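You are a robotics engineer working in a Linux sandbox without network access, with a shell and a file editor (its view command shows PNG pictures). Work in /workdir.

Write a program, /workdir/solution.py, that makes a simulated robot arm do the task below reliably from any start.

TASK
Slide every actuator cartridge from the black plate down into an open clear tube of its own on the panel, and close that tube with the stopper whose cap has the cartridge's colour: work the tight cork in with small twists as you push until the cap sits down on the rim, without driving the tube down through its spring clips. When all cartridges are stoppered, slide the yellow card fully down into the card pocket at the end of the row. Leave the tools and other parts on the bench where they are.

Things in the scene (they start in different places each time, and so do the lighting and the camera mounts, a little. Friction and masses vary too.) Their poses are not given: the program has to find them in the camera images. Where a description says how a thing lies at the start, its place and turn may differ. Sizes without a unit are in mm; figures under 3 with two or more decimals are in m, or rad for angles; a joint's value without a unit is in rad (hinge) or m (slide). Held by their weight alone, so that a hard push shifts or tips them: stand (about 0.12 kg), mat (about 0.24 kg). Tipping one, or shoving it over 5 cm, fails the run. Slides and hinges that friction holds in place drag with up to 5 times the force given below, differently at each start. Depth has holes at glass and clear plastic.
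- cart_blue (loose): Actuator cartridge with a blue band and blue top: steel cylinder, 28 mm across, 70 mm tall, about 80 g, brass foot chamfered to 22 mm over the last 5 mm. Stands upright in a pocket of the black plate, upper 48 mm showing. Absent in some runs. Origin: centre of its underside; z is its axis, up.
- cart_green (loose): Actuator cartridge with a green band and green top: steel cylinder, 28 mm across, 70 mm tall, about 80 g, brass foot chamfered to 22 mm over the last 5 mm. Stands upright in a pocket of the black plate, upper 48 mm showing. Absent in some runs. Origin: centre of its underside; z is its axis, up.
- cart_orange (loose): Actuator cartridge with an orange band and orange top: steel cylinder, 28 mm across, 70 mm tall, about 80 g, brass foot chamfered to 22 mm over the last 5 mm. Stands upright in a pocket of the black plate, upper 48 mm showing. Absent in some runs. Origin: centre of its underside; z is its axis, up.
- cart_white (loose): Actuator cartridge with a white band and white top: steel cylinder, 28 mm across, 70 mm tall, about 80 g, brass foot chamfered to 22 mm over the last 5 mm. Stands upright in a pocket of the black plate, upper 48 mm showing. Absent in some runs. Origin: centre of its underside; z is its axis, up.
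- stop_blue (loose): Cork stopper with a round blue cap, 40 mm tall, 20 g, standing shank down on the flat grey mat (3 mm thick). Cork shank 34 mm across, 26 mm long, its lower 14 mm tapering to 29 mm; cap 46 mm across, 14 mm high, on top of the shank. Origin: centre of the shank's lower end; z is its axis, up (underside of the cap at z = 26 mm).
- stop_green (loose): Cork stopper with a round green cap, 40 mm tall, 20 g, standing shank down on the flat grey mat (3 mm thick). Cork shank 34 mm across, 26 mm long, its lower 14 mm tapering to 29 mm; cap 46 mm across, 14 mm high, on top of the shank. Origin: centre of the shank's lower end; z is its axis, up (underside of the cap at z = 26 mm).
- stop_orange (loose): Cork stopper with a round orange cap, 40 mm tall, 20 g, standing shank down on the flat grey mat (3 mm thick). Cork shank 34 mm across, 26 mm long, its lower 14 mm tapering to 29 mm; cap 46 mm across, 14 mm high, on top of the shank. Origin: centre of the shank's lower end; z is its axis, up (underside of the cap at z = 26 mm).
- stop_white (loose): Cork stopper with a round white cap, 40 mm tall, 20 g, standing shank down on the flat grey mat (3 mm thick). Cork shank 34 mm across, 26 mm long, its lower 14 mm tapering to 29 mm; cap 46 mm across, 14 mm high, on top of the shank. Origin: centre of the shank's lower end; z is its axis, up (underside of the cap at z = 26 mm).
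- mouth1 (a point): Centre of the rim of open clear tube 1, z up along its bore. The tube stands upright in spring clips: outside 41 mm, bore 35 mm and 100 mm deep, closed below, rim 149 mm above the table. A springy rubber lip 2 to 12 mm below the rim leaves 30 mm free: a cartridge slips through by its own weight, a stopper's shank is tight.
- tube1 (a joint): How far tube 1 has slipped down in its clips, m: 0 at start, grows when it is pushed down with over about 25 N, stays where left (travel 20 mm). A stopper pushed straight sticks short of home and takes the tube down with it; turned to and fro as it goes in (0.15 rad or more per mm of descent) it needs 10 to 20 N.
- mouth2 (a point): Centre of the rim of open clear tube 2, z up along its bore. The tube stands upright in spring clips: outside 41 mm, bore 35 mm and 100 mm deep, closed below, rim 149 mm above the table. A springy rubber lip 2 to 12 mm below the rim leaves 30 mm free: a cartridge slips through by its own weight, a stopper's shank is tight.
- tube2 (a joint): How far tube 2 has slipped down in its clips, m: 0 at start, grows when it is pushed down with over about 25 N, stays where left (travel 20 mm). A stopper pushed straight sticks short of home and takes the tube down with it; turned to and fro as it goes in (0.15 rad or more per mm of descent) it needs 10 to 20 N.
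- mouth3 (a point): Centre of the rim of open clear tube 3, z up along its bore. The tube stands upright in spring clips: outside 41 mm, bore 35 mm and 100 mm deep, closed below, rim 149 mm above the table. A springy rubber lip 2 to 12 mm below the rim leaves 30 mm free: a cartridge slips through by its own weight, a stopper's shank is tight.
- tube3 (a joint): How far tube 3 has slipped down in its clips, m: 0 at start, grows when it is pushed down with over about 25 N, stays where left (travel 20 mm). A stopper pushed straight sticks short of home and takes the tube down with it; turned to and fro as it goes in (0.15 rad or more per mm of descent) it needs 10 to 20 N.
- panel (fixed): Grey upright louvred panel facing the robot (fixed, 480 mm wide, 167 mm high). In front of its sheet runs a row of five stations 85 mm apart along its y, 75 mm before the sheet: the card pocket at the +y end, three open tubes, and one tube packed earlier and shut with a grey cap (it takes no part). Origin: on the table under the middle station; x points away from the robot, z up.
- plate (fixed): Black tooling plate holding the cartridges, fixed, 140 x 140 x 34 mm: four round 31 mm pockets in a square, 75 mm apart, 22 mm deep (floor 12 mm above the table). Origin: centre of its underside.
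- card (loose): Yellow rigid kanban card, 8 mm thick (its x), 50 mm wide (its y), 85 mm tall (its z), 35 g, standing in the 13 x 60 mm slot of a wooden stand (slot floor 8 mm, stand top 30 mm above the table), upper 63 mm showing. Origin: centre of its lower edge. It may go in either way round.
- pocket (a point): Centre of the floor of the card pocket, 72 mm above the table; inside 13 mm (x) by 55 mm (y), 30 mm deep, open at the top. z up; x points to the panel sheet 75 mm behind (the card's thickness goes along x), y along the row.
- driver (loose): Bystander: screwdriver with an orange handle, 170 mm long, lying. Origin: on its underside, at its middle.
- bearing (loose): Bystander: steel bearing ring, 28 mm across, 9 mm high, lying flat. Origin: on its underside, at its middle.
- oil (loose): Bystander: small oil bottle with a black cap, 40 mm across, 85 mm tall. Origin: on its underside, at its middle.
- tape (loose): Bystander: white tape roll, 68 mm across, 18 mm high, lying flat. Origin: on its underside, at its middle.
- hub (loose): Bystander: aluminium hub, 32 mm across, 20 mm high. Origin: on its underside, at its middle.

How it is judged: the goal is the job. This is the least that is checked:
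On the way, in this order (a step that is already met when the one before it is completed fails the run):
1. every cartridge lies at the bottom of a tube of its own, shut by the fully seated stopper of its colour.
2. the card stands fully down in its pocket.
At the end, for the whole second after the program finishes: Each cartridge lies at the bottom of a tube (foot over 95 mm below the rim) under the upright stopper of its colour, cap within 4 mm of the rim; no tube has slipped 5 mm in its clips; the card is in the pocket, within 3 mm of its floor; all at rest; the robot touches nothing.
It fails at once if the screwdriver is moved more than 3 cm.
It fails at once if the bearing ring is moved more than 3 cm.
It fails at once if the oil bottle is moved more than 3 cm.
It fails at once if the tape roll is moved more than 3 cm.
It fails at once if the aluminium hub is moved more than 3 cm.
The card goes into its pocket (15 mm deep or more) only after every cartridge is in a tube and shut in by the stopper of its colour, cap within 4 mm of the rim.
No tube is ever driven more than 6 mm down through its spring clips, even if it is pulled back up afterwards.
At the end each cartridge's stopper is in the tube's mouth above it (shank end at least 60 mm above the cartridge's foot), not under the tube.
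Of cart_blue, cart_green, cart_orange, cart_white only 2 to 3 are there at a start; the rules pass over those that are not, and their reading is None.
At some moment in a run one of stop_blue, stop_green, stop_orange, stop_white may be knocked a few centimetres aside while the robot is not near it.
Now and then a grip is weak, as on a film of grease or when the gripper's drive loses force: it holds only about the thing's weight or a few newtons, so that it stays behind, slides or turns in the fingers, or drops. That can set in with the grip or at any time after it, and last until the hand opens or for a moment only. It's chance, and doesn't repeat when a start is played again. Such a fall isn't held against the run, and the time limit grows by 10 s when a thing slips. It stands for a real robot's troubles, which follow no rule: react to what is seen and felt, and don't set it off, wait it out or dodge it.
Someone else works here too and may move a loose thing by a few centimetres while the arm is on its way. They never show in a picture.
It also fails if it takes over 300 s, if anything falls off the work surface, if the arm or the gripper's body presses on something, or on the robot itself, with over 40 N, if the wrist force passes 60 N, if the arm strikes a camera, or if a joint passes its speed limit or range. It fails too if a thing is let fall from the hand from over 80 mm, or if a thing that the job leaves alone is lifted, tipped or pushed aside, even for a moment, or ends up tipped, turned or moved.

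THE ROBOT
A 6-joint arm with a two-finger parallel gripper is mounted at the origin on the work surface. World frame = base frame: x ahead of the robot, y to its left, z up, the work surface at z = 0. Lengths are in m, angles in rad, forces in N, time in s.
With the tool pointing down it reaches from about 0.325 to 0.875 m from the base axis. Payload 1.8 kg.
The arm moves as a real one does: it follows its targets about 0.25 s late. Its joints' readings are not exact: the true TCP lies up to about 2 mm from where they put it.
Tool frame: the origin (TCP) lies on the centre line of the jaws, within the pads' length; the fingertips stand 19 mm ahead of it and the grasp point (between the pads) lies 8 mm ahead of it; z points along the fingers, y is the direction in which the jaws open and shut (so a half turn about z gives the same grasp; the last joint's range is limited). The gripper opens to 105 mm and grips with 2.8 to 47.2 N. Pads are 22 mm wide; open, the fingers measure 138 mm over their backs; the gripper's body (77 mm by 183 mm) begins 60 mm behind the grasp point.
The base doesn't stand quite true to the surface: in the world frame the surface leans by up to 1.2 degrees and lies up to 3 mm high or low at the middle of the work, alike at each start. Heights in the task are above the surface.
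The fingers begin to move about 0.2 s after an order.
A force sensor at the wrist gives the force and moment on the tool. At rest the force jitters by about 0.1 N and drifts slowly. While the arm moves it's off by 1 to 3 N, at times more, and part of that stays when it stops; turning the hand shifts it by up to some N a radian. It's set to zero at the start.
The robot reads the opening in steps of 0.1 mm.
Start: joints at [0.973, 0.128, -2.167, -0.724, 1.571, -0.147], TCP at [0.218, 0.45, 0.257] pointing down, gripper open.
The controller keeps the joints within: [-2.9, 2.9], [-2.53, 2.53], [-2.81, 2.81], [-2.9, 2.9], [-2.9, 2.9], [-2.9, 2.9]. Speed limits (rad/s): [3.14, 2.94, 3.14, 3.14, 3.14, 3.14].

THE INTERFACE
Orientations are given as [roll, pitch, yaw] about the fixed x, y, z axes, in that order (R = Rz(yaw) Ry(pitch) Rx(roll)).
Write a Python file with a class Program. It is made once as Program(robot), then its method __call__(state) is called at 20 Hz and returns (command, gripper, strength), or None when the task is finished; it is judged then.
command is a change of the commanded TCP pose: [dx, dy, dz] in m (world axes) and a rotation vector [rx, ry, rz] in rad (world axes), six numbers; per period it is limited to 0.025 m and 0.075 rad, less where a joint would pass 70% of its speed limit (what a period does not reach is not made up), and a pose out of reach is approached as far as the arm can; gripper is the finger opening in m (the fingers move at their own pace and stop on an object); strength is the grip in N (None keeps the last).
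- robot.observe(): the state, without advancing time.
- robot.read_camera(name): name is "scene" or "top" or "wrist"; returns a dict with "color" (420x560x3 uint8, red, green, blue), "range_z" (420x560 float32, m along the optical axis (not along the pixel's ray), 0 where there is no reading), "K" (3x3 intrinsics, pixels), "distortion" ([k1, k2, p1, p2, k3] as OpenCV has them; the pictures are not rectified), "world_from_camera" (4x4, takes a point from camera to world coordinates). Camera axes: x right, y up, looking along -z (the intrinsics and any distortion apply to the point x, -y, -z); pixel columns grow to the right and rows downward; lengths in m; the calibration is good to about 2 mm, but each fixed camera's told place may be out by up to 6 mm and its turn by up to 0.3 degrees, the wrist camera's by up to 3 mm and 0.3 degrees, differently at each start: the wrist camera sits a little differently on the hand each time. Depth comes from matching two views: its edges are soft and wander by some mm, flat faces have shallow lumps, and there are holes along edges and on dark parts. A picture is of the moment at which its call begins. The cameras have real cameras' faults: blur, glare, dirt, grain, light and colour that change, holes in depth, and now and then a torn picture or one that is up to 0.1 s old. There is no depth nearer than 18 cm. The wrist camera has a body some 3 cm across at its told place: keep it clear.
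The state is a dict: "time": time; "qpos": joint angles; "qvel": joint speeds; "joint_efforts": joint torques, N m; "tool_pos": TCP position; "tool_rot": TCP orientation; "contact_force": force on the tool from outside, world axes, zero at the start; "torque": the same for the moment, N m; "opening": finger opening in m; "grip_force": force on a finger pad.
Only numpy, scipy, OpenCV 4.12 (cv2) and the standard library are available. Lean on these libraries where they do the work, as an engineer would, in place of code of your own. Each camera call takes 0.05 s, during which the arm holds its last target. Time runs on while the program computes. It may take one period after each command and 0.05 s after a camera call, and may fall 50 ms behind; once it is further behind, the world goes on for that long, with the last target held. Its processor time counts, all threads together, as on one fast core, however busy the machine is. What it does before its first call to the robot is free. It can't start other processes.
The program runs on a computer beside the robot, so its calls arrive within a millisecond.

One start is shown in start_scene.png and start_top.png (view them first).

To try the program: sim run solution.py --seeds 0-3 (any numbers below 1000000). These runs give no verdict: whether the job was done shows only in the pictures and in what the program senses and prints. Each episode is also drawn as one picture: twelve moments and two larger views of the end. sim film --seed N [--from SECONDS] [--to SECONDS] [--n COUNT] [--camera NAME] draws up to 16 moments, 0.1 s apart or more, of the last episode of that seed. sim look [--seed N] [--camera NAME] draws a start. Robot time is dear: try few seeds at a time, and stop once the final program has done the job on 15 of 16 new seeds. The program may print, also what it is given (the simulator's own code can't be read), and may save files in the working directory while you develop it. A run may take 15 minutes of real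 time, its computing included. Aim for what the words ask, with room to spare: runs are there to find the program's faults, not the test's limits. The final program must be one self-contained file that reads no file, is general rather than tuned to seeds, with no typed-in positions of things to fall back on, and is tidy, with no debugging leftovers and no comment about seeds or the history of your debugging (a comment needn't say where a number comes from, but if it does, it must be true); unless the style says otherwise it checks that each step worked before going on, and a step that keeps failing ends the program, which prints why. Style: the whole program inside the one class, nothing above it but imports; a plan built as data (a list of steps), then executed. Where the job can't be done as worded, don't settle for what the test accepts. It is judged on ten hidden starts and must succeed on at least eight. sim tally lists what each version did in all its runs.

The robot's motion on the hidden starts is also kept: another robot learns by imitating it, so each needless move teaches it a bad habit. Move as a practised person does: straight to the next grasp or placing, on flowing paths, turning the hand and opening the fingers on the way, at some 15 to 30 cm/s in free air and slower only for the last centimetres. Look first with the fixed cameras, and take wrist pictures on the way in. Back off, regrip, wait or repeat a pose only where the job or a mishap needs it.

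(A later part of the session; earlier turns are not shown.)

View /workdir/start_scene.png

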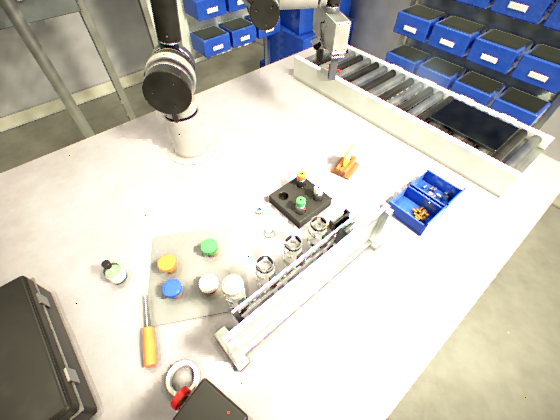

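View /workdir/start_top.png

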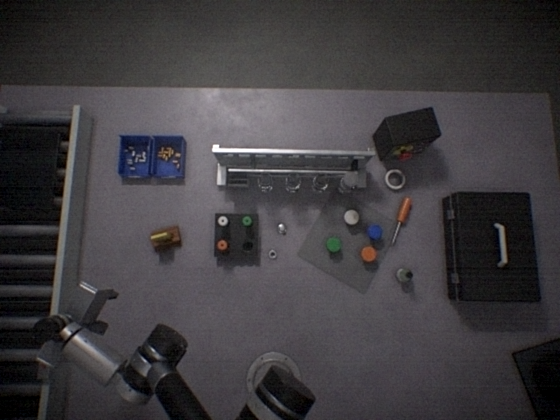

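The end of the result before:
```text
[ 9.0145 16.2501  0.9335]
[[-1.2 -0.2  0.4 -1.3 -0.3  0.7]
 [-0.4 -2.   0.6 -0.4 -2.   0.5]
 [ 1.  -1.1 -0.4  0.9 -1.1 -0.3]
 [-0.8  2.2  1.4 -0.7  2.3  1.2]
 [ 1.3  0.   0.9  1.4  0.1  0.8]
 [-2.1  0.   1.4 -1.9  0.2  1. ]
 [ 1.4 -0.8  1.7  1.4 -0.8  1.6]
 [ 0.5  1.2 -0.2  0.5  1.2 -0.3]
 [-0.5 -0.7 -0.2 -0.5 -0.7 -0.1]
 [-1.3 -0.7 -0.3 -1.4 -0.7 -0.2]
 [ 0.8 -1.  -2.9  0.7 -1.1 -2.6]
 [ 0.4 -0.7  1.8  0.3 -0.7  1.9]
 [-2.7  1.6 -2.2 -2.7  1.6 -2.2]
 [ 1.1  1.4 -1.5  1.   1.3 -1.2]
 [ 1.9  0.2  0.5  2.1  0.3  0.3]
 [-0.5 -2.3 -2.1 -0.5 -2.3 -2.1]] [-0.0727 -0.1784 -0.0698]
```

```bash
cd /workdir; cat > solution.py <<'E'
import itertools
from collections import deque
from types import SimpleNamespace

import cv2
import numpy as np
from scipy.optimize import least_squares, linear_sum_assignment
from scipy.spatial.transform import Rotation


class Program:
    """Loads each cartridge into a tube, corks the tube, then files the card.

    Poses are kept in the bench frame: the world frame levelled to the work surface.
    A loose thing is described by the centre of its top face and its axis.
    Actions are generators that yield once per control period.
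    """

    class Mishap(Exception):
        """A step went wrong."""

    UP = np.array([0.0, 0.0, 1.0])

    # Per kind of thing: size, top height at the start, depth of the grasp point
    # under the top, gripped width, finger opening and grip force.
    KINDS = {
        "cartridge": dict(radius=0.014, length=0.070, rest=0.082, bite=0.006, width=0.028, gape=0.056, force=35.0),
        "stopper": dict(radius=0.023, length=0.040, rest=0.043, bite=0.005, width=0.046, gape=0.066, force=47.0),
        "card": dict(radius=0.025, length=0.085, rest=0.093, bite=0.010, width=0.008, gape=0.044, force=30.0),
    }
    # Directions in white-balanced log-chroma space.
    HUES = {"blue": (-0.57, -0.22, 0.79), "green": (-0.58, 0.79, -0.21), "orange": (0.76, -0.11, -0.65)}
    YELLOW = (0.44, 0.38, -0.82)
    COLOURS = ("blue", "green", "orange", "white")

    # The panel. Stations are numbered along its y: tubes -2 to 1, then the pocket.
    PITCH, TUBES, POCKET = 0.085, (-2, -1, 0, 1), 2
    RIM, TUBE_RADIUS, CAP_HEIGHT, SHANK = 0.149, 0.0205, 0.014, 0.026
    POCKET_FLOOR, POCKET_DEPTH = 0.072, 0.030

    # The hand, measured from the TCP.
    GRASP_POINT, FINGERTIP, PAD_HALF, FINGER_THICKNESS = 0.008, 0.019, 0.011, 0.0163

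    PERIOD, CRUISE, ACCEL, SPIN = 0.05, 0.25, 0.7, 1.1
    PUSH_LIMIT = 21.0
    ATTEMPTS = 4

    def __init__(self, robot):
        self.robot = robot
        self.state = robot.observe()
        self.rays = {}
        self.forces = deque(maxlen=4)
        self.held = None
        self.job = self.run()
        self.dt = self.PERIOD

    def __call__(self, state):
        self.dt = float(np.clip(state["time"] - self.state["time"], self.PERIOD, 2 * self.PERIOD))
        self.state = state
        self.forces.append(state["contact_force"])
        return next(self.job, None)

    # ------------------------------------------------------------------ the plan

    def run(self):
        try:
            self.survey()
            for step in self.make_plan():
                yield from self.execute(*step)
            yield from self.pause(0.4)
            print("Done.")
        except self.Mishap as why:
            print(f"Stopped: {why}")

    def make_plan(self):
        """A list of (action, thing, station), with the order and tubes that need the least travel."""
        def travel(plan):
            stops = [self.tcp()[0]]
            for _, thing, station in plan:
                stops += [thing.top, self.station(station)]
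            return np.linalg.norm(np.diff(stops, axis=0)[:, :2], axis=1).sum()

        plans = []
        free = [k for k in self.TUBES if k not in self.corked]
        for order in itertools.permutations(self.cartridges):
            for tubes in itertools.permutations(free, len(order)):
                plan = []
                for cartridge, tube in zip(order, tubes):
                    plan.append((self.load_cartridge, cartridge, tube))
                    plan.append((self.cork_tube, self.stoppers[cartridge.colour], tube))
                plans.append(plan + [(self.file_card, self.card, self.POCKET)])
        return min(plans, key=travel)

    def execute(self, action, thing, station):
        for attempt in range(1, self.ATTEMPTS + 1):
            try:
                yield from action(thing, station)
                return
            except self.Mishap as why:
                print(f"{self.state['time']:.1f} s, {thing.name}, try {attempt}: {why}")
                if attempt == self.ATTEMPTS:
                    raise self.Mishap(f"the {thing.name} failed {attempt} times, last: {why}")
                if self.held is None:
                    yield from self.find_again(thing)

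    def load_cartridge(self, thing, station):
        yield from self.pick(thing)
        yield from self.carry(thing, station)
        tool_z = self.rot.apply([0, 0, 1])
        overhang = (self.FINGERTIP - self.GRASP_POINT) * -tool_z[2] + self.PAD_HALF * np.hypot(*tool_z[:2])
        yield from self.slide_in(thing, station, thing.length - thing.bite - overhang - 0.004)
        yield from self.release(thing, 0.048)
        for view in (yield from self.rise_and_look(thing.top[2] + 0.045)):
            self.sight_row(view)
            near = np.linalg.norm(view.points[:, :2] - self.station(station)[:2], axis=1) < thing.radius
            proud = view.points[near & (view.points[:, 2] > self.station(station)[2] + 0.003)]
            if len(proud) > 200:
                thing.top[2] = np.percentile(proud[:, 2], 80)
                raise self.Mishap("it sticks in the mouth of the tube")
        self.loose.remove(thing)

    def cork_tube(self, thing, station):
        yield from self.pick(thing)
        if self.depth_in(thing, station) is None:
            yield from self.carry(thing, station)
        yield from self.twist_in(thing, station)
        yield from self.release(thing, thing.gape)
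        views = yield from self.rise_and_look(thing.top[2] + 0.062)
        caps = [cap for view in views for cap in self.sight(view, thing)]
        if not caps:
            raise self.Mishap("it is not seen in the tube")
        thing.top = caps[-1].top
        gap = thing.top[2] - self.CAP_HEIGHT - self.station(station)[2]
        self.note('gap', gap, thing.top - self.station(station))
        if gap > 0.002:
            raise self.Mishap(f"its cap stands {gap * 1000:.1f} mm above the rim")
        self.corked.add(station)
        self.loose.remove(thing)

    def file_card(self, thing, station):
        yield from self.pick(thing)
        yield from self.carry(thing, station)
        yield from self.slide_in(thing, station, self.POCKET_DEPTH, floor=True)
        yield from self.release(thing, thing.gape)
        views = yield from self.rise_and_look(thing.top[2] + 0.062)
        cards = [card for view in views for card in self.sight(view, thing)]
        if not cards:
            raise self.Mishap("it is not seen in the pocket")
        thing.top = cards[-1].top
        gap = thing.top[2] - thing.length - self.station(station)[2] + self.POCKET_DEPTH
        self.note('gap', gap, thing.top - self.station(station))
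        if gap > 0.0025:
            raise self.Mishap(f"it stands {gap * 1000:.1f} mm above the pocket's floor")

    def note(self, *a):
        pass

    # ------------------------------------------------------------------ handling

    def pick(self, thing):
        """Goes to the thing, homing in with the wrist camera, and grips it."""
        if self.held is thing:
            return
        self.gape, self.strength = thing.gape, thing.force
        grip = SimpleNamespace(rot=self.choose_grasp(thing), planned_at=thing.top.copy(), fixes=[], sure=False)

        def goal(back=0.0):
            return thing.top - thing.bite * thing.axis - grip.rot.apply([0, 0, self.GRASP_POINT + back])

        def off_axis():
            return grip.rot.inv().apply(goal() - self.tcp()[0])

        def home_in():
            offset = off_axis()
            if np.hypot(*offset[:2]) < 0.035 and 0.058 < offset[2] < 0.17 and not grip.sure:
                view = self.look("wrist")
                grip.fixes += self.sight(view, thing)[:1] if view else []
                if len(grip.fixes) > 1 and np.linalg.norm(grip.fixes[-1].top - grip.fixes[-2].top) < 0.002:
                    thing.top = (grip.fixes[-1].top + grip.fixes[-2].top) / 2
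                    thing.heading = grip.fixes[-1].heading
                    grip.sure = off_axis()[2] < 0.115
                    if thing.kind == "card" or np.linalg.norm(thing.top - grip.planned_at) > 0.012:
                        grip.rot, grip.planned_at = self.choose_grasp(thing), thing.top.copy()
            return grip.sure and np.hypot(*off_axis()[:2]) < 0.012 and (grip.rot * self.tcp()[1].inv()).magnitude() < 0.1

        hover = min(0.15, max(0.08, self.pos[2] - goal()[2]))
        found = yield from self.glide(lambda: [(goal(hover), self.CRUISE, 0.045), (goal(0.066), 0.17, 0.0)],
                                      lambda: grip.rot, until=home_in, patience=1.2)
        self.note('fix', thing.name, [f.top for f in grip.fixes])
        if not found:
            raise self.Mishap("it is not where it was seen")

        def arrived():
            if self.load()[2] > 9.0:
                raise self.Mishap("a finger landed on something")
            return off_axis()[2] < 0.006

        self.tare()
        yield from self.glide(lambda: [(goal(0.022), 0.15, 0.005), (goal(), 0.08, 0.0)], lambda: grip.rot,
                              until=arrived, patience=1.0)
        self.gape = 0.0
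        openings = deque([1.0] * 3, maxlen=3)
        while self.state["opening"] > thing.gape - 0.004 or np.ptp(openings) > 0.0003:
            yield self.advance(np.zeros(3))
            openings.append(self.state["opening"])
        if abs(self.state["opening"] - thing.width) > 0.004:
            raise self.Mishap(f"the fingers closed to {self.state['opening'] * 1000:.0f} mm")

        # The jaws centre and square the thing in their own direction.
        pos, rot = self.tcp()
        self.held = thing
        self.top_in_hand = rot.inv().apply(thing.top - pos) * [1, 0, 1]
        self.axis_in_hand = self.unit(rot.inv().apply(thing.axis) * [1, 0, 1])
        self.note('held', self.top_in_hand, rot.inv().apply(thing.top - pos), grip.rot.as_euler('xyz'))

    def choose_grasp(self, thing):
        """The least turned and leaned attitude in which the hand comes in clear of everything else."""
        obstacles = self.obstacles(thing)
        grasp = thing.top - thing.bite * thing.axis
        obstacles = obstacles[np.linalg.norm(obstacles[:, :2] - grasp[:2], axis=1) < 0.2]
        if thing.kind == "card":
            yaw_now = self.rot.as_euler("xyz")[2]
            options = [(abs(yaw - yaw_now) / 4 + abs(lean) * 3, yaw, lean)
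                       for yaw in (thing.heading + np.pi / 2, thing.heading - np.pi / 2) for lean in (0, 0.25, -0.25)]
        else:
            options = [(abs(turn) + lean * 2, self.row_heading + turn, lean)
                       for turn in np.arange(-6, 7) * 0.25 for lean in (0, 0.2, 0.35, 0.5)]
        # Boxes (x, y, front z) round the fingers, the gripper's body and the camera.
        finger_y = (thing.gape + self.FINGER_THICKNESS) / 2
        boxes = [((0, side * finger_y), (self.PAD_HALF, self.FINGER_THICKNESS / 2), self.FINGERTIP) for side in (-1, 1)]
        boxes += [((0, 0), (0.039, 0.092), self.GRASP_POINT - 0.060),
                  (self.camera_mount[:2], (0.017, 0.017), self.camera_mount[2] + 0.017)]
        best = (-np.inf, None)
        for _, yaw, lean in sorted(options):
            rot = Rotation.from_euler("xyz", [np.pi, -lean, yaw])
            local = rot.inv().apply(obstacles[:, :3] - grasp) + [0, 0, self.GRASP_POINT]
            room = 1.0
            for centre, half, front in boxes:
                outside = np.maximum(np.c_[np.abs(local[:, :2] - centre) - half, local[:, 2] - front], 0)
                room = min(room, np.min(np.linalg.norm(outside, axis=1) - obstacles[:, 3], initial=1.0))
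            if room > 0.010:
                return rot
            best = max(best, (room, rot), key=lambda option: option[0])
        return best[1]

    def obstacles(self, target):
        """Spheres (x, y, z, radius) on whatever stands on the bench, except the target."""
        angles = np.linspace(0, 2 * np.pi, 20, endpoint=False)
        ring = np.c_[np.cos(angles), np.sin(angles), 0 * angles]
        points = []
        for k in self.TUBES:
            if np.linalg.norm(self.station(k)[:2] - target.top[:2]) > self.TUBE_RADIUS:
                points += [ring * 0.025 + [*self.station(k)[:2], z] for z in np.linspace(0.05, 0.164, 8)]
        for thing in self.loose:
            if thing is not target:
                points += [ring * thing.radius + thing.top - thing.axis * down for down in (0, 0.012)]
        points = np.vstack(points)
        return np.vstack([np.c_[points, np.zeros(len(points))], self.clutter])

    def carry(self, thing, station):
        """Lifts the held thing and brings its foot to just above the station, sighting the row on the way."""
        rot = self.placing_attitude(thing)
        reach = rot.apply(self.top_in_hand) - thing.length * self.UP
        start, over_row = self.pos.copy(), self.RIM + 0.042 - reach[2]
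        lift = np.r_[start[:2], max(start[2] + 0.02, 0.112 - reach[2])]
        sightings = []

        def route():
            foot = self.station(station) - reach
            above = np.r_[foot[:2], over_row]
            legs = [(lift, self.CRUISE, 0.04)]
            before = -self.to_row(start)[0]
            if thing.kind == "card":
                legs = [(np.r_[start[:2], over_row], self.CRUISE, 0.06)]
            elif lift[2] < over_row - 0.02:
                if before > 0.075:
                    gate = above + (start - above) * 0.075 / before
                else:
                    gate = start + (self.from_row([before - 0.075, 0]) - self.from_row([0, 0]))
                legs.append((np.r_[gate[:2], over_row], self.CRUISE, 0.035))
            return legs + [(above, 0.2, 0.025), (foot + 0.008 * self.UP, 0.1, 0.0)]

        def watch():
            self.check_grip()
            offset = self.station(station) - reach - self.tcp()[0]
            if thing.kind == "cartridge" and np.hypot(*offset[:2]) < 0.06 and offset[2] < -0.02 and len(sightings) < 5:
                sightings.append(self.sight_row(self.look("wrist")))
            return np.hypot(*offset[:2]) < 0.002 and offset[2] > -0.018

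        yield from self.glide(route, lambda: rot, until=watch, patience=0.6, straight_legs=1)

    def placing_attitude(self, thing):
        """The attitude nearest the present one that holds the thing upright and suits the row."""
        axis = self.rot.apply(self.axis_in_hand)
        upright = Rotation.align_vectors([self.UP], [axis])[0] * self.rot
        jaw = upright.apply([0, 1, 0])
        turn = self.wrap(np.arctan2(jaw[0], -jaw[1]) - self.row_heading)
        wanted = np.copysign(np.pi / 2, turn) if thing.kind == "card" else np.clip(turn, -0.5, 0.5)
        return Rotation.from_rotvec(self.UP * (wanted - turn)) * upright

    def slide_in(self, thing, station, depth, floor=False):
        """Lowers the held thing into the station, yielding sideways to contact.

        If its foot lands on the rim, it is lifted clear and tried a little to one side.
        """
        nudges = iter(0.0025 * np.array([(1, 0), (-1, 0), (0, 1), (0, -1), (1, 1), (-1, -1), (1, -1), (-1, 1), (2, 0), (-2, 0)]))
        aim = self.station(station)
        self.tare()
        deadline = self.state["time"] + 25.0
        while self.state["time"] < deadline:
            self.check_grip()
            load, foot = self.load(), thing.top - thing.length * self.UP
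            sunk, lag = aim[2] - foot[2], self.tcp()[0][2] - self.pos[2]
            if floor and sunk > depth - 0.004 and load[2] > 3.0 or sunk > depth + (0.004 if floor else -0.003):
                self.note('slid', sunk, load, foot - aim)
                self.pos[2] += max(lag - 0.001, 0) if floor else 0
                return
            if load[2] > 7.0:
                self.note('jam', sunk, load, foot - aim)
                nudge = next(nudges, None)
                if nudge is None:
                    break
                aim = self.station(station) + self.rot.apply([*nudge, 0]) * [1, 1, 0]
                self.pos[2] += lag
                clear = self.tcp()[0] + np.r_[aim[:2] - foot[:2], 0.004]
                yield from self.glide(lambda: [(np.r_[self.pos[:2], clear[2]], 0.05, 0.001), (clear, 0.05, 0.0)], lambda: self.rot)
                yield from self.pause(0.25)
                continue
            ahead = sunk + lag
            if sunk < 0.003 or floor and ahead > depth - 0.006:
                speed = 0.025
            else:
                speed = 0.07
            if not floor:
                speed = min(speed, max(depth + 0.001 - ahead, 0) / self.dt)
            sideways = 2.0 * (aim - foot)[:2] if sunk < 0.002 else self.give_way(load, 1.5)
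            yield self.advance(np.r_[sideways, -speed])
        raise self.Mishap("it will not slide in")

    def twist_in(self, thing, station):
        """Works the held stopper home, turning it to and fro under a limited push."""
        swing, rate, speed = 0.42, 1.4, 0.005
        base, upright = self.rot, self.placing_attitude(thing)
        righting = (upright * base.inv()).as_rotvec()
        top = self.pos + base.apply(self.top_in_hand)
        mouth = self.station(station)
        angle, sense, started = 0.0, 1.0, self.state["time"]
        history = deque(maxlen=int(0.8 / self.PERIOD))
        self.tare()
        while True:
            self.check_grip()
            load, elapsed = self.load(), self.state["time"] - started
            sunk = mouth[2] - (thing.top[2] - thing.length)
            history.append((sunk, load[2]))
            self.note('tw', sunk, load, thing.top - mouth)
            depths, pushes = np.transpose(history)
            full = len(history) == history.maxlen
            stalled = full and depths[-1] - depths[0] < 0.0004 and pushes.mean() > self.PUSH_LIMIT - 4
            if sunk > self.SHANK + 0.001 or stalled and sunk > self.SHANK - 0.002 or elapsed > 16.0:
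                break
            if full and depths[0] > 0.017 and pushes.max() < 4.0:
                break
            free = sunk < 0.002 and load[2] < 3.0
            down = 0.015 if free else float(np.clip((self.PUSH_LIMIT - load[2]) * 0.001, -0.01, speed))
            sideways = 2.0 * (mouth - thing.top)[:2] if free else self.give_way(load, 1.0)
            top += np.r_[sideways, -down] * self.PERIOD
            if sunk > -0.003 or not free:
                sense = -np.sign(angle) if abs(angle) > swing - 0.01 else sense
                angle += sense * rate * self.PERIOD
            self.rot = Rotation.from_rotvec(self.UP * angle) * Rotation.from_rotvec(righting * min(elapsed, 1.0)) * base
            self.pos = top - self.rot.apply(self.top_in_hand)
            yield self.advance(np.zeros(3))
        pos, self.rot = self.tcp()
        self.pos[2] = pos[2] - 0.002

    @staticmethod
    def give_way(load, slack):
        """The sideways velocity that relieves a sideways load beyond the slack."""
        size = np.hypot(*load[:2])
        return load[:2] * min(max(size - slack, 0) * 0.0005, 0.005) / max(size, 1e-6)

    def release(self, thing, gape):
        self.held, self.gape = None, gape
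        thing.axis = self.UP
        while self.state["opening"] < thing.width + 0.003:
            yield self.advance(np.zeros(3))

    def rise_and_look(self, height):
        """Withdraws upwards and returns the wrist picture taken as the TCP passes the height."""
        views, goal = [], np.r_[self.pos[:2], height + 0.05]

        def pictured():
            if self.tcp()[0][2] > height:
                views.extend(filter(None, [self.look("wrist")]))
            return bool(views)

        yield from self.glide(lambda: [(goal, 0.16, 0.0)], lambda: self.rot, until=pictured, patience=1.0)
        return views

    def check_grip(self):
        """Keeps the held thing's pose up to date, and notices when it has left the fingers."""
        thing = self.held
        if self.state["opening"] < thing.width - 0.004:
            self.held = None
            raise self.Mishap("it slipped out of the fingers")
        pos, rot = self.tcp()
        thing.top = pos + rot.apply(self.top_in_hand)

    def find_again(self, thing):
        """After a mishap: opens the hand, backs off and looks where the thing is now."""
        self.gape = thing.gape
        self.pos, self.vel = self.tcp()[0], np.zeros(3)
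        yield from self.pause(0.3)
        goal = np.r_[self.pos[:2], max(self.pos[2], 0.25)]
        yield from self.glide(lambda: [(goal, 0.2, 0.0)], lambda: self.rot)
        yield from self.pause(0.4)
        view = self.look("wrist")
        self.look("top"); self.look("scene")
        for top in (thing.top[2], thing.rest, self.RIM + 0.025):
            thing.top[2] = top
            seen = self.sight(view, thing, reach=0.15, band=0.014) if view else []
            if seen:
                thing.top = seen[0].top
                return
        raise self.Mishap(f"the {thing.name} cannot be found")

    # -------------------------------------------------------------------- motion

    def glide(self, route, attitude, until=None, patience=0.0, straight_legs=0):
        """Follows route() = [(point, speed, corner radius), ...] while turning to attitude().

        The turn starts after the straight legs and ends before the last leg. Returns True
        as soon as until() holds, or False `patience` seconds after the route's end.
        """
        leg, waited = 0, 0.0
        while True:
            if until and until():
                return True
            legs = route()
            leg = min(leg, len(legs) - 1)
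            while leg < len(legs) - 1 and np.linalg.norm(legs[leg][0] - self.pos) < max(legs[leg][2], 0.6 * self.dt * np.linalg.norm(self.vel)):
                leg += 1
            steps = np.diff([self.pos] + [point for point, _, _ in legs[leg:]], axis=0)
            lengths = np.linalg.norm(steps, axis=1)
            speed = min(legs[leg][1], np.sqrt(1.6 * self.ACCEL * lengths.sum()), lengths.sum() / (1.5 * self.dt))
            if len(steps) > 1:
                radius = legs[leg][2]
                bend = np.linalg.norm(self.unit(steps[1]) - self.unit(steps[0]))
                corner = min(legs[leg + 1][1], np.sqrt(2 * self.ACCEL * radius / max(bend, 0.1)))
                speed = min(speed, np.sqrt(corner ** 2 + 1.6 * self.ACCEL * max(lengths[0] - radius, 0)))

            turn = (attitude() * self.rot.inv()).as_rotvec()
            angle = np.linalg.norm(turn)
            if leg >= straight_legs and angle > 1e-6:
                room = max(lengths[:-1].sum() - 0.03, 0.02)
                spin = min(self.SPIN, max(angle * self.CRUISE / room, 0.05), angle / self.dt)
                if len(steps) > 1:
                    speed = min(speed, max(room * self.SPIN / angle, 0.04))
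                self.rot = Rotation.from_rotvec(turn * min(spin * self.dt, 0.07) / angle) * self.rot

            if lengths.sum() < 0.0005 and angle < 0.005:
                if waited >= patience:
                    self.vel = np.zeros(3)
                    return False
                waited += self.dt
            change = self.unit(steps[0]) * speed - self.vel
            yield self.advance(self.vel + change * min(1.0, self.ACCEL * self.dt / max(np.linalg.norm(change), 1e-9)))

    def pause(self, seconds):
        for _ in range(round(seconds / self.PERIOD)):
            yield self.advance(np.zeros(3))

    def advance(self, velocity):
        """Moves the target on by one period and returns the robot's command."""
        self.vel = velocity
        self.pos = self.pos + velocity * self.dt
        move = self.bench.apply(self.pos - self.sent_pos)
        turn = self.bench.apply((self.rot * self.sent_rot.inv()).as_rotvec())
        move *= min(1.0, 0.0249 / max(np.linalg.norm(move), 1e-9))
        turn *= min(1.0, 0.0749 / max(np.linalg.norm(turn), 1e-9))
        self.sent_pos = self.sent_pos + self.bench.inv().apply(move)
        self.sent_rot = Rotation.from_rotvec(self.bench.inv().apply(turn)) * self.sent_rot
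        return np.r_[move, turn], self.gape, self.strength

    def tcp(self):
        """The TCP's measured position and attitude."""
        level = self.bench.inv()
        return level.apply(self.state["tool_pos"] - self.bench_origin), level * Rotation.from_euler("xyz", self.state["tool_rot"])

    def tare(self):
        self.zero = np.mean(self.forces, axis=0)

    def load(self):
        return self.bench.inv().apply(self.state["contact_force"] - self.zero)

    # -------------------------------------------------------------------- vision

    def survey(self):
        """Calibrates, levels the bench frame and finds the panel and the loose things."""
        self.planes = {}
        wrist = self.calibrate_wrist()
        top, scene = self.grab("top", 3), self.grab("scene")
        for name, shot in (("top", top), ("scene", scene), ("wrist", wrist)):
            self.planes[name] = self.fit_bench(self.cloud(name, shot)[0])
        slope = np.mean([plane[0][:2] for plane in self.planes.values()], axis=0)
        self.bench, self.bench_origin = self.bench_frame(slope, self.planes["wrist"][1])
        self.pos, self.rot = self.tcp()
        self.sent_pos, self.sent_rot, self.vel = self.pos.copy(), self.rot, np.zeros(3)
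        self.gape, self.strength = self.state["opening"], None

        view = self.view("top", top)
        self.find_row(view)
        self.find_things(view)
        points = view.points[::3]
        points = points[(points[:, 2] > 0.015) & (points[:, 2] < 0.2)]
        in_row = self.to_row(points)
        keep = (np.abs(in_row[:, 0]) > 0.04) | (np.abs(in_row[:, 1] + self.PITCH / 2) > 2 * self.PITCH)
        for thing in self.loose:
            keep &= np.linalg.norm(points[:, :2] - thing.top[:2], axis=1) > thing.radius + 0.014
        points = points[keep]
        # Tall clutter gets a wider berth: a clear bottle shows only its cap.
        self.clutter = np.c_[points, np.where(points[:, 2] > 0.06, 0.008, 0.0)]

    def calibrate_wrist(self):
        """Finds the wrist camera's true place on the hand from the outline of the open fingers.

        The fingers are too near for depth, so they show as a sharp gap in the depth picture.
        """
        for _ in range(4):
            shot = self.grab("wrist")
            tool = Rotation.from_euler("xyz", self.state["tool_rot"])
            pose = shot["world_from_camera"]
            self.camera_mount = tool.inv().apply(pose[:3, 3] - self.state["tool_pos"])
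            self.camera_turn = tool.inv().as_matrix() @ pose[:3, :3]
            rays = self.rays["wrist"] @ self.camera_turn.T
            blind = cv2.morphologyEx(cv2.medianBlur((shot["range_z"] == 0).astype(np.uint8), 3), cv2.MORPH_OPEN, np.ones((3, 3)))
            _, labels, stats, _ = cv2.connectedComponentsWithStats(blind)
            blind = (blind > 0) & (stats[labels, cv2.CC_STAT_AREA] > 5000)
            right = (rays[:, :-1] + rays[:, 1:])[blind[:, :-1] & ~blind[:, 1:]] / 2
            upper = (rays[:-1] + rays[1:])[blind[1:] & ~blind[:-1]] / 2

            # Edges as (outline rays, one end, other end): a pad's face, a finger's back and its tip.
            inner, outer = self.state["opening"] / 2 - 0.0009, self.state["opening"] / 2 + self.FINGER_THICKNESS
            edges = [(right, (-self.PAD_HALF, -inner, 0.008), (-self.PAD_HALF, -inner, -0.018)),
                     (right, (0.009, outer, 0.015), (0.009, outer, 0.0)),
                     (upper, (0.009, outer - 0.022, self.FINGERTIP), (0.009, outer - 0.005, self.FINGERTIP))]
            marks = []
            for outline, one, other in edges:
                one, other = np.array(one) - self.camera_mount, np.array(other) - self.camera_mount
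                basis = np.c_[one, other, self.unit(np.cross(one, other))]
                a, b, off = np.linalg.solve(basis, outline.T)
                marks.append((outline[(a > 0) & (b > 0) & (np.abs(off) < 0.035)], one, other))
            if min(len(outline) for outline, _, _ in marks) < 12:
                continue

            def misfit(shift):
                errors = [np.median(outline @ self.unit(np.cross(one - shift, other - shift))) for outline, one, other in marks]
                return np.r_[np.array(errors) / 0.001, shift / 0.002]

            self.camera_shift = least_squares(misfit, np.zeros(3), x_scale=0.001).x
            if np.abs(self.camera_shift).max() < 0.005:
                return shot
        raise self.Mishap("the fingers are not seen in the wrist picture")

    def grab(self, name, count=1):
        """One picture, or the median depth and mean colour of several."""
        shots = [self.robot.read_camera(name) for _ in range(count)]
        shot = dict(shots[0])
        if count > 1:
            shot["range_z"] = np.sort([s["range_z"] for s in shots], axis=0)[count // 2]
            shot["color"] = np.mean([s["color"] for s in shots], axis=0, dtype=np.float32)
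        if name not in self.rays:
            rows, columns = shot["range_z"].shape
            pixels = np.mgrid[:columns, :rows].T.astype(np.float32).reshape(-1, 1, 2)
            flat = cv2.undistortPoints(pixels, np.asarray(shot["K"]), np.asarray(shot["distortion"])).reshape(rows, columns, 2)
            self.rays[name] = np.dstack([flat[..., 0], -flat[..., 1], -np.ones((rows, columns), np.float32)])
        return shot

    def cloud(self, name, shot):
        """The picture's points in the world frame, and their colours."""
        seen = np.flatnonzero(shot["range_z"])
        pose = np.array(shot["world_from_camera"])
        if name == "wrist":
            pose[:3, 3] += pose[:3, :3] @ self.camera_turn.T @ self.camera_shift
        points = self.rays[name].reshape(-1, 3).take(seen, axis=0) * shot["range_z"].ravel()[seen, None]
        return cv2.transform(points[:, None], pose[:3])[:, 0], shot["color"].reshape(-1, 3).take(seen, axis=0)

    @staticmethod
    def fit_bench(points):
        """The surface's plane z = ax + by + c, and a point on it amid those seen."""
        points = points[::11].astype(float)
        points = points[(np.abs(points[:, 2]) < 0.025) & (np.linalg.norm(points[:, :2] - [0.45, 0], axis=1) < 0.65)]
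        for _ in range(5):
            design = np.c_[points[:, :2], np.ones(len(points))]
            plane = np.linalg.lstsq(design, points[:, 2], rcond=None)[0]
            error = points[:, 2] - design @ plane
            points = points[np.abs(error) < 2.2 * error.std()]
        return plane, points.mean(axis=0)

    def bench_frame(self, slope, point):
        normal = self.unit(np.r_[-slope, 1.0])
        return Rotation.align_vectors([normal], [self.UP])[0], self.UP * (point[2] - slope @ point[:2])

    def view(self, name, shot):
        """The picture as coloured points in the bench frame.

        Returns None for a stale picture, in which the surface is out of place.
        """
        points, colours = self.cloud(name, shot)
        plane, point = self.planes[name]
        turn, origin = (self.bench, self.bench_origin) if name == "wrist" else self.bench_frame(plane[:2], point)
        level = turn.inv().as_matrix()
        points = cv2.transform(points[:, None], np.c_[level, -level @ origin])[:, 0]
        surface = np.flatnonzero(np.abs(points[::13, 2]) < 0.025) * 13
        if len(surface) < 50 or abs(np.median(points[surface, 2])) > 0.007:
            return None
        self.note('lvl', name, np.median(points[surface, 2]))
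        return SimpleNamespace(points=points, colours=colours, white=np.median(colours[surface], axis=0),
                               cell=0.0015 if name == "wrist" else 0.004)

    def look(self, name):
        return self.view(name, self.grab(name))

    def find_row(self, view):
        """Finds the row of stations from the panel's sheet, and the tube that is already shut."""
        for blob in self.blobs(view, 0.15, 0.185):
            edge = view.points[blob, :2]
            size = cv2.minAreaRect(edge)[1]
            if abs(max(size) - 0.485) < 0.04 and min(size) < 0.08:
                break
        else:
            raise self.Mishap("the panel is not seen")
        centre, face = edge.mean(axis=0), edge
        for width in (0.02, 0.008, None):
            along = np.linalg.eigh(np.cov(face.T))[1][:, 1]
            along *= np.sign(along[1])
            normal = np.array([along[1], -along[0]])
            if width:
                face = view.points[(view.points[:, 2] > 0.05) & (view.points[:, 2] < 0.15), :2]
                face = face[(np.abs((face - centre) @ normal) < width) & (np.abs((face - centre) @ along) < 0.21)]
                centre = face.mean(axis=0)
        middle = along * np.mean(np.percentile(edge @ along, [1, 99])) + normal * (centre @ normal - 0.075)
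        self.row_heading = self.sheet_heading = np.arctan2(normal[1], normal[0])
        self.row_origin = np.r_[middle, self.RIM]
        self.row_marks = []
        caps = self.discs(view, 0.023, np.r_[middle, self.RIM + self.CAP_HEIGHT], 0.2, 0.012)
        caps = [cap for cap in caps if abs(self.to_row(cap.top)[0]) < 0.012]
        if not caps:
            raise self.Mishap("the grey cap is not seen")
        self.corked = {round(self.to_row(caps[0].top)[1] / self.PITCH)}

    def find_things(self, view):
        def named(kind, discs):
            rows, columns = linear_sum_assignment([self.colour_scores(disc.chroma) for disc in discs], maximize=True)
            return [self.make_thing(kind, self.COLOURS[c], discs[r]) for r, c in zip(rows, columns)]

        def candidates(kind):
            spec = self.KINDS[kind]
            discs = self.discs(view, spec["radius"], np.array([0.55, 0.0, spec["rest"] - 0.002]), 0.6, spec["rest"] / 5)
            return [disc for disc in discs if self.to_row(disc.top)[0] < -0.03]

        def in_plate(disc):
            around = np.abs(np.linalg.norm(view.points[:, :2] - disc.top[:2], axis=1) - 0.026) < 0.005
            return np.mean(np.abs(view.points[around, 2] - 0.034) < 0.008) > 0.6

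        cards = self.cards(view, 0.06, 0.105)
        if not cards:
            raise self.Mishap("the card is not seen")
        self.card = self.make_thing("card", "yellow", cards[0])
        stoppers = candidates("stopper")[:4]
        cartridges = [disc for disc in candidates("cartridge")
                      if in_plate(disc) and np.linalg.norm(disc.top - self.card.top) > 0.05][:3]
        self.note('things', [(d.score, self.colour_scores(d.chroma)) for d in stoppers + cartridges], candidates("stopper")[4:], len(candidates("cartridge")))
        if len(stoppers) < 4 or len(cartridges) < 2:
            raise self.Mishap(f"only {len(stoppers)} stoppers and {len(cartridges)} cartridges are seen")
        self.stoppers = {thing.colour: thing for thing in named("stopper", stoppers)}
        self.cartridges = named("cartridge", cartridges)
        self.loose = [*self.stoppers.values(), *self.cartridges, self.card]

    def make_thing(self, kind, colour, seen):
        return SimpleNamespace(name=f"{colour} {kind}", kind=kind, colour=colour, axis=self.UP, heading=seen.heading,
                               top=np.r_[seen.top[:2], self.KINDS[kind]["rest"]], **self.KINDS[kind])

    def sight(self, view, thing, reach=0.08, band=0.008):
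        """Exact sightings of the standing thing near where it was last known, nearest first."""
        if thing.kind == "card":
            seen = self.cards(view, thing.top[2] - band - 0.004, thing.top[2] + band + 0.02)
        else:
            seen = []
            for disc in self.discs(view, thing.radius, thing.top, reach, band):
                if self.COLOURS[np.argmax(self.colour_scores(disc.chroma))] == thing.colour:
                    centre = self.circle(view, disc.top, thing.radius)
                    if centre is not None:
                        disc.top[:2] = centre
                        seen.append(disc)
        seen = [(np.linalg.norm((s.top - thing.top)[:2]), s) for s in seen]
        return [s for distance, s in sorted(seen, key=lambda pair: pair[0]) if distance < reach]

    def sight_row(self, view):
        """Refines the row's pose from the rims and caps in a wrist picture."""
        if view is None:
            return
        near = view.points[view.points[:, 2] > self.RIM - 0.012]
        view = SimpleNamespace(points=near)
        for k in self.TUBES:
            radius, above = (0.023, self.CAP_HEIGHT) if k in self.corked else (self.TUBE_RADIUS, 0.0)
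            guess = self.station(k) + above * self.UP
            top = near[(np.linalg.norm(near[:, :2] - guess[:2], axis=1) < radius + 0.004) & (np.abs(near[:, 2] - guess[2]) < 0.008), 2]
            if len(top) > 100:
                guess[2] = np.percentile(top, 50 if above else 80)
                centre = self.circle(view, guess, radius, search=0.012)
                if centre is not None:
                    self.row_marks.append((k, *centre, guess[2] - above))
                    self.note('mark', k, np.r_[centre, guess[2] - above] - self.station(k), self.row_marks[-1])
        if self.row_marks:
            marks = np.array(self.row_marks[-16:])

            def misfit(row):
                along = np.outer(marks[:, 0] * self.PITCH, [-np.sin(row[3]), np.cos(row[3]), 0])
                return np.r_[(row[:3] + along - marks[:, 1:]).ravel(), (row[3] - self.sheet_heading) * 0.15]

            start = np.r_[self.row_origin, self.row_heading]
            start[:3] -= np.median(misfit(start)[:-1].reshape(-1, 3), axis=0)
            row = least_squares(misfit, start, loss="cauchy", f_scale=0.001, x_scale=0.001, max_nfev=8).x
            self.row_origin, self.row_heading = row[:3], row[3]

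    def blobs(self, view, low, high):
        """Index arrays of the connected patches between two heights."""
        index = np.flatnonzero((view.points[:, 2] > low) & (view.points[:, 2] < high) & (np.abs(view.points[:, :2]).max(axis=1) < 0.95))
        if not len(index):
            return []
        cells = ((view.points[index, :2] - view.points[index, :2].min(axis=0)) / view.cell).astype(int)
        grid = np.zeros(cells.max(axis=0) + 1, np.uint8)
        grid[tuple(cells.T)] = 1
        labels = cv2.connectedComponents(cv2.dilate(grid, np.ones((2, 2))))[1][tuple(cells.T)]
        return [index[labels == label] for label in np.flatnonzero(np.bincount(labels) >= 20)]

    def cards(self, view, low, high):
        """Thin yellow patches as long as the card's top edge, yellowest first."""
        found = []
        for blob in self.blobs(view, low, high):
            yellow = self.chroma(view, blob) @ self.YELLOW
            points = view.points[blob]
            height = np.percentile(points[:, 2], 80)
            edge = points[points[:, 2] > height - 3 * view.cell, :2]
            if yellow < 0.08 or len(edge) < 10:
                continue
            axes = np.linalg.eigh(np.cov(edge.T))[1]
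            ends = np.percentile(edge @ axes, [1, 99], axis=0)
            thickness, width = ends[1] - ends[0]
            if abs(width - 0.049) < 3 * view.cell and thickness < 0.008 + 4 * view.cell:
                heading = self.wrap(2 * np.arctan2(axes[1, 0], axes[0, 0])) / 2
                found.append(SimpleNamespace(top=np.r_[axes @ ends.mean(axis=0), height], heading=heading, score=yellow))
        return sorted(found, key=lambda card: -card.score)

    def discs(self, view, radius, near, reach, band):
        """Free-standing flat round tops within `band` of the height of `near`, best match first."""
        span = reach + radius + 0.015
        index = np.flatnonzero(view.points[:, 2] > near[2] - band)
        index = index[np.abs(view.points[index, :2] - near[:2]).max(axis=1) < span]
        points = view.points[index]
        level = points[:, 2] < near[2] + band
        cells = ((points[:, :2] - near[:2] + span) / view.cell).astype(int)
        tops, filled = np.zeros((2, *[int(2 * span / view.cell) + 2] * 2), np.float32)
        tops[tuple(cells[level].T)] = 1
        filled[tuple(cells.T)] = 1
        half = int((radius + 0.012) / view.cell)
        distance = np.hypot(*np.mgrid[-half:half + 1, -half:half + 1]) * view.cell
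        inside, ring = distance < radius, np.abs(distance - radius - 0.008) < 0.003
        score = cv2.filter2D(tops, -1, inside / inside.sum()) - 1.5 * cv2.filter2D(filled, -1, ring / ring.sum())
        found = []
        while len(found) < 12:
            _, best, _, (column, row) = cv2.minMaxLoc(score)
            if best < 0.4:
                break
            cv2.circle(score, (column, row), half, 0, -1)
            centre = (np.array([row, column]) + 0.5) * view.cell - span + near[:2]
            away = np.linalg.norm(points[:, :2] - centre, axis=1)
            face = level & (away < radius * 0.85) & (away > radius * 0.35)
            if face.sum() > 8:
                top = np.r_[points[level & (away < radius + view.cell), :2].mean(axis=0), np.median(points[face, 2])]
                found.append(SimpleNamespace(top=top, heading=0.0, score=best, chroma=self.chroma(view, index[face])))
        return found

    @staticmethod
    def circle(view, near, radius, search=0.007):
        """The centre of the circle that bounds the points at the height of `near`, or None.

        It is fitted to the points' extent in many directions, so part of it may be hidden.
        """
        points = view.points[np.abs(view.points[:, 2] - near[2] + 0.001) < 0.004, :2] - near[:2]
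        points = points[np.linalg.norm(points, axis=1) < radius + search]
        if len(points) < 60:
            return None
        angles = np.linspace(0, 2 * np.pi, 32, endpoint=False)
        ways = np.c_[np.cos(angles), np.sin(angles)]
        extent = np.partition(ways @ points.T, -4, axis=1)[:, -4] - radius
        trials = np.mgrid[-search:search:0.0005, -search:search:0.0005].reshape(2, -1).T
        errors = extent - trials @ ways.T
        fits = np.abs(errors[np.argmax(np.exp(-(errors / 0.001) ** 2).sum(axis=1) - (errors > 0.0015).sum(axis=1))]) < 0.0012
        if fits.mean() < 0.6:
            return None
        design = np.vstack([np.c_[ways[fits], np.ones(fits.sum())], [0, 0, 1]])
        return near[:2] + np.linalg.lstsq(design, np.r_[extent[fits], 0], rcond=None)[0][:2]

    @staticmethod
    def chroma(view, index):
        tint = np.log((np.median(view.colours[index], axis=0) + 5) / (view.white + 5))
        return tint - tint.mean()

    def colour_scores(self, chroma):
        """How well a chroma matches each of COLOURS; white wins when no hue is strong."""
        return np.r_[np.array(list(self.HUES.values())) @ chroma, 0.11]

    # ------------------------------------------------------------------ geometry

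    def station(self, k):
        """The centre of a station's opening."""
        drop = self.RIM - self.POCKET_FLOOR - self.POCKET_DEPTH if k == self.POCKET else 0.0
        return self.from_row([0.0, k * self.PITCH]) - drop * self.UP

    def depth_in(self, thing, station):
        """How deep the thing's foot is in the station, or None if it is not in it."""
        offset = self.station(station) - thing.top + thing.length * thing.axis
        return offset[2] if np.hypot(*offset[:2]) < 0.012 and offset[2] > 0 else None

    def from_row(self, xy):
        return self.row_origin + Rotation.from_rotvec(self.UP * self.row_heading).apply([*xy, 0.0])

    def to_row(self, points):
        return Rotation.from_rotvec(-self.UP * self.row_heading).apply(points - self.row_origin)

    @staticmethod
    def unit(vector):
        return vector / max(np.linalg.norm(vector), 1e-9)

    @staticmethod
    def wrap(angle):
        return (angle + np.pi) % (2 * np.pi) - np.pi
E
sed -i 's/return SimpleNamespace(name=f"{colour} {kind}"/return SimpleNamespace(name=f"{colour} {kind}"/' solution.py
cat > off.py <<'E'
from lib import *
import time, importlib, solution
class Fake:
    def __init__(s,g,w): s.g=g; s.w=w; s.i=0
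    def observe(s): return s.w[0]
    def read_camera(s,n):
        s.i+=1
        return s.w[1] if n=='wrist' else s.g[n][s.i%len(s.g[n])]
class P(solution.Program):
    verbose=False
    def note(s,*a):
        if a[0]=='things': s.th=a[1:]
        elif s.verbose: print('   ',*a)
def make(s):
    g=load(s); p=P(Fake(g,(g if 'w0' in g else load(12))['w0'][0])); p.survey(); return p
if __name__=='__main__':
  np.set_printoptions(precision=2)
  for s in range(28):
    t=time.process_time()
    try: p=make(s)
    except solution.Program.Mishap as e: print(s,e); continue
    t1=time.process_time(); plan=p.make_plan(); t2=time.process_time()
    print(s,'%.2f %.2f'%(t1-t,t2-t1),p.camera_shift*1000,p.bench.as_rotvec()*1000,p.corked,[c.colour for c in p.cartridges],'card %.2f'%p.card.heading,'extra',[round(d.score,2) for d in p.th[1]],p.th[2])
    print('    ',' '.join('%.2f/%s%.2f'%(sc,'bgow'[np.argmax(c)],c[:3].max()) for sc,c in p.th[0]), [tuple((p.choose_grasp(t).as_euler('xyz')[1:]-[0,p.row_heading]).round(2).tolist()) for _,t,_ in plan])
E
python3 off.py
```

```text
0 0.22 0.00 [-1.16 -0.22  0.26] [-15.34  14.72   0.  ] {1} ['green', 'orange', 'blue'] card -0.46 extra [] 4
     0.95/g0.30 0.95/o0.61 0.92/b0.52 0.90/w0.08 0.95/g0.23 0.92/o0.43 0.92/b0.13 [(0.0, 0.0), (0.0, 0.0), (0.0, 0.0), (0.0, 0.0), (0.0, 0.0), (0.0, 0.0), (0.0, 1.18)]
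1 0.20 0.00 [-1.16 -0.22  0.26] [-14.11  13.22   0.  ] {-2} ['blue', 'white', 'orange'] card 0.12 extra [] 5
     0.93/g0.38 0.91/w0.06 0.89/o0.51 0.84/b0.55 1.00/b0.37 0.86/w0.07 0.86/o0.47 [(0.0, -0.0), (0.0, -0.0), (0.0, -0.0), (0.0, -0.0), (0.0, -0.0), (0.0, -0.0), (0.0, 1.62)]
2 0.20 0.00 [-1.16 -0.22  0.26] [-15.09  11.83   0.  ] {1} ['white', 'blue', 'green'] card 0.05 extra [0.47] 5
     0.93/b0.61 0.91/o0.64 0.91/g0.39 0.87/w0.03 0.97/w0.02 0.95/b0.48 0.92/g0.27 [(0.0, 0.0), (0.0, 0.0), (0.0, 0.0), (0.0, 0.0), (0.0, 0.0), (0.0, 0.0), (0.0, 1.69)]
3 0.22 0.00 [-1.16 -0.22  0.26] [-18.55  12.82   0.  ] {0} ['green', 'blue', 'white'] card 0.24 extra [] 5
     0.97/b0.50 0.88/o0.63 0.84/w0.07 0.82/g0.39 0.95/g0.32 0.92/b0.42 0.91/w0.09 [(0.0, 0.0), (0.0, 0.0), (0.0, 0.0), (0.0, 0.0), (0.0, 0.0), (0.0, 0.25), (0.0, 1.79)]
4 0.22 0.00 [-1.16 -0.22  0.26] [-16.81  14.65   0.  ] {-2} ['green', 'orange', 'white'] card -0.16 extra [] 5
     0.92/o0.59 0.92/g0.31 0.87/b0.52 0.85/w0.06 1.00/g0.29 0.95/o0.51 0.89/w0.04 [(0.0, -0.0), (0.0, -0.0), (0.0, -0.0), (0.0, -0.0), (0.0, -0.0), (-0.2, -0.0), (0.0, 1.48)]
5 0.19 0.00 [-1.16 -0.22  0.26] [-17.57  14.11   0.  ] {-1} ['blue', 'orange', 'green'] card -0.28 extra [] 4
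     0.95/b0.54 0.93/g0.37 0.88/w0.11 0.85/o0.60 0.95/b0.37 0.92/o0.16 0.92/g0.25 [(0.0, 0.0), (0.0, 0.0), (0.0, 0.0), (0.0, 0.0), (0.0, 0.0), (0.0, 0.0), (0.0, 1.33)]
6 0.20 0.00 [-1.16 -0.22  0.26] [-18.11  12.16   0.  ] {1} ['blue', 'green'] card 0.44 extra [] 4
     0.96/w0.02 0.91/g0.39 0.90/o0.61 0.83/b0.60 1.00/b0.38 0.97/g0.24 [(0.0, 0.0), (0.0, 0.0), (0.0, 0.0), (0.0, 0.0), (0.0, 2.02)]
7 0.21 0.00 [-1.16 -0.22  0.26] [-16.83  12.96   0.  ] {1} ['green', 'orange'] card -0.60 extra [] 3
     0.93/g0.38 0.91/w0.03 0.87/b0.53 0.84/o0.60 0.97/g0.31 0.84/o0.49 [(0.0, -0.0), (0.0, -0.0), (0.0, -0.0), (0.0, -0.0), (0.0, 1.04)]
8 0.22 0.00 [-1.16 -0.22  0.26] [-18.3   12.29   0.  ] {0} ['blue', 'orange', 'green'] card -0.28 extra [] 4
     0.94/g0.34 0.94/w0.08 0.92/o0.63 0.86/b0.55 0.92/b0.47 0.89/o0.53 0.89/g0.29 [(0.0, 0.0), (0.0, 0.0), (-0.2, -0.25), (0.0, 0.0), (0.0, 0.0), (0.0, 0.0), (0.0, 1.24)]
9 0.22 0.00 [-1.16 -0.22  0.26] [-15.78  12.29   0.  ] {1} ['white', 'green', 'blue'] card -0.43 extra [] 4
     0.94/w0.03 0.89/b0.45 0.89/o0.41 0.86/g0.33 0.97/w0.03 0.92/g0.26 0.89/b0.39 [(0.0, -0.0), (0.0, -0.0), (0.0, -0.0), (0.0, -0.0), (-0.2, -0.0), (-0.2, -0.0), (0.0, 1.11)]
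10 0.22 0.00 [-1.16 -0.22  0.26] [-14.99  12.53   0.  ] {0} ['orange', 'white', 'green'] card 0.25 extra [] 5
     0.91/g0.37 0.89/b0.53 0.89/o0.59 0.85/w0.03 1.00/o0.47 0.95/w0.04 0.86/g0.27 [(0.0, 0.0), (0.0, 0.0), (0.0, 0.0), (0.0, 0.0), (0.0, 0.0), (0.0, 0.0), (0.0, 1.88)]
11 0.21 0.00 [-1.16 -0.22  0.26] [-17.49  15.22   0.  ] {-2} ['green', 'white'] card 0.60 extra [] 4
     0.98/o0.27 0.96/g0.23 0.92/w0.05 0.86/b0.38 1.00/g0.17 0.97/w0.04 [(0.0, 0.0), (0.0, -0.75), (0.0, 0.0), (-0.2, 0.0), (0.0, 2.25)]
12 0.20 0.00 [-1.16 -0.22  0.26] [-16.91  11.01   0.  ] {-1} ['white', 'blue'] card -0.29 extra [] 3
     0.98/o0.48 0.90/b0.49 0.89/w0.03 0.89/g0.28 1.00/w0.04 0.97/b0.42 [(0.0, -0.0), (0.0, -0.0), (0.0, -0.0), (0.0, 0.25), (0.0, 1.34)]
13 0.21 0.00 [-0.28 -2.    0.34] [-16.78   8.91   0.  ] {1} ['green', 'blue', 'white'] card 0.14 extra [] 4
     0.93/g0.31 0.90/w0.03 0.88/o0.50 0.87/b0.40 0.89/g0.22 0.88/b0.41 0.86/w0.06 [(0.0, -0.0), (0.0, -0.0), (0.0, -0.0), (0.0, -0.0), (0.0, -0.0), (0.0, -0.0), (0.0, 1.75)]
14 0.20 0.00 [ 1.36 -0.96 -1.11] [-16.78  10.95   0.  ] {0} ['green', 'white'] card -0.24 extra [] 3
     0.92/g0.41 0.92/w0.03 0.91/o0.53 0.90/b0.61 0.95/g0.23 0.95/w0.05 [(0.0, -0.0), (0.0, -0.0), (0.0, -0.0), (0.0, -0.0), (0.0, 1.27)]
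15 0.21 0.00 [-0.56  2.33  0.87] [-16.14  14.2    0.  ] {0} ['blue', 'white', 'green'] card 0.27 extra [] 5
     0.93/b0.53 0.90/g0.31 0.87/o0.50 0.83/w0.03 0.95/b0.45 0.95/w0.02 0.92/g0.21 [(0.0, -0.0), (0.0, -0.0), (0.0, -0.0), (0.0, -0.25), (0.0, -0.0), (0.0, -0.0), (0.0, 1.92)]
16 0.21 0.00 [1.53 0.16 0.41] [-18.01  12.01   0.  ] {-1} ['green', 'white', 'blue'] card 0.18 extra [] 4
     0.93/o0.38 0.90/g0.15 0.89/b0.50 0.85/w0.01 0.95/g0.23 0.92/w0.02 0.86/b0.49 [(0.0, 0.0), (0.0, 0.0), (0.0, 0.0), (0.0, 0.0), (0.0, 0.0), (0.0, 0.0), (0.0, 1.78)]
17 0.20 0.00 [-1.8   0.21  0.64] [-16.88  11.54   0.  ] {-2} ['orange', 'white'] card -0.49 extra [] 3
     0.91/o0.55 0.91/w0.06 0.91/g0.40 0.84/b0.54 1.00/o0.52 0.86/w0.07 [(0.0, 0.0), (0.0, 0.0), (0.0, 0.0), (0.0, 0.0), (0.0, 1.1)]
18 0.21 0.00 [ 1.69 -0.73  0.99] [-15.58  11.44   0.  ] {0} ['green', 'blue', 'white'] card 0.22 extra [] 5
     0.94/o0.34 0.92/w0.07 0.90/b0.56 0.88/g0.26 1.00/g0.25 0.89/b0.51 0.86/w0.07 [(0.0, 0.0), (-0.2, 0.0), (0.0, 0.0), (0.0, 0.0), (0.0, 0.0), (0.0, 0.0), (0.0, 1.86)]
19 0.21 0.00 [ 0.63  1.27 -0.57] [-15.32  12.61   0.  ] {0} ['orange', 'white'] card 0.25 extra [0.45] 4
     0.92/o0.59 0.89/b0.51 0.86/w0.03 0.85/g0.30 0.89/o0.42 0.86/w0.03 [(0.0, -0.0), (0.0, -0.0), (0.0, -0.0), (0.0, -0.0), (0.0, 1.88)]
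20 0.21 0.00 [-0.31 -0.68 -0.53] [-20.65  11.85   0.  ] {1} ['green', 'white'] card 0.44 extra [] 4
     0.94/g0.42 0.93/o0.62 0.88/w0.05 0.86/b0.62 0.95/g0.31 0.92/w0.04 [(0.0, -0.0), (0.0, -0.0), (0.0, -0.0), (0.0, -0.0), (0.0, 2.01)]
21 0.20 0.00 [-1.17 -0.64 -0.68] [-15.79   8.71   0.  ] {1} ['white', 'orange'] card 0.08 extra [] 3
     0.95/o0.53 0.91/w0.00 0.83/g0.29 0.83/b0.45 0.95/w0.01 0.89/o0.44 [(0.0, 0.0), (0.0, 0.0), (0.0, 0.0), (0.0, 0.0), (0.0, 1.72)]
22 0.21 0.00 [ 0.86 -1.03 -2.9 ] [-15.69  12.37   0.  ] {0} ['green', 'white', 'orange'] card 0.20 extra [] 5
     0.89/w0.04 0.86/g0.40 0.86/o0.59 0.85/b0.35 0.89/g0.33 0.89/w0.05 0.89/o0.50 [(0.0, 0.0), (0.0, 0.0), (0.0, 0.0), (0.0, 0.0), (0.0, 0.0), (-0.2, 0.0), (0.0, 1.75)]
23 0.22 0.00 [ 0.45 -0.71  1.61] [-18.09  12.     0.  ] {1} ['green', 'blue', 'white'] card 0.17 extra [] 6
     0.95/g0.35 0.89/w0.04 0.85/o0.55 0.81/b0.48 0.95/g0.27 0.86/b0.45 0.84/w0.03 [(0.0, -0.0), (-0.2, -0.0), (0.0, -0.0), (0.0, -0.0), (0.0, -0.0), (0.0, -0.0), (0.0, 1.81)]
24 0.20 0.00 [-2.68  1.6  -2.32] [-16.54  13.52   0.  ] {-1} ['white', 'blue'] card 0.10 extra [] 3
     0.90/g0.41 0.89/b0.56 0.88/w0.01 0.85/o0.58 0.95/w0.03 0.89/b0.46 [(0.0, 0.0), (0.0, -0.25), (0.0, 0.0), (0.0, 0.25), (0.0, 1.68)]
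25 0.20 0.00 [ 1.18  1.35 -1.64] [-16.29  14.04   0.  ] {0} ['green', 'white'] card 0.20 extra [] 3
     0.92/g0.23 0.92/b0.43 0.91/w0.03 0.90/o0.50 0.95/g0.22 0.89/w0.04 [(0.0, -0.0), (-0.2, -0.0), (0.0, -0.0), (-0.2, -0.0), (0.0, 1.79)]
26 0.21 0.00 [ 2.2   0.36 -0.02] [-15.9   13.98   0.  ] {0} ['white', 'green', 'blue'] card 0.09 extra [] 4
     0.91/g0.33 0.91/o0.53 0.90/w0.07 0.87/b0.49 0.97/w0.07 0.97/g0.25 0.89/b0.35 [(0.0, 0.0), (0.0, 0.0), (0.0, 0.0), (0.0, 0.25), (0.0, 0.0), (0.0, 0.25), (0.0, 1.63)]
27 0.20 0.00 [-0.38 -2.27 -2.28] [-18.36   9.88   0.  ] {1} ['white', 'orange'] card -0.15 extra [] 3
     0.94/g0.40 0.90/o0.57 0.87/w0.03 0.86/b0.59 0.95/w0.03 0.92/o0.46 [(0.0, 0.0), (0.0, 0.0), (0.0, 0.0), (0.0, 0.0), (0.0, 1.44)]
```

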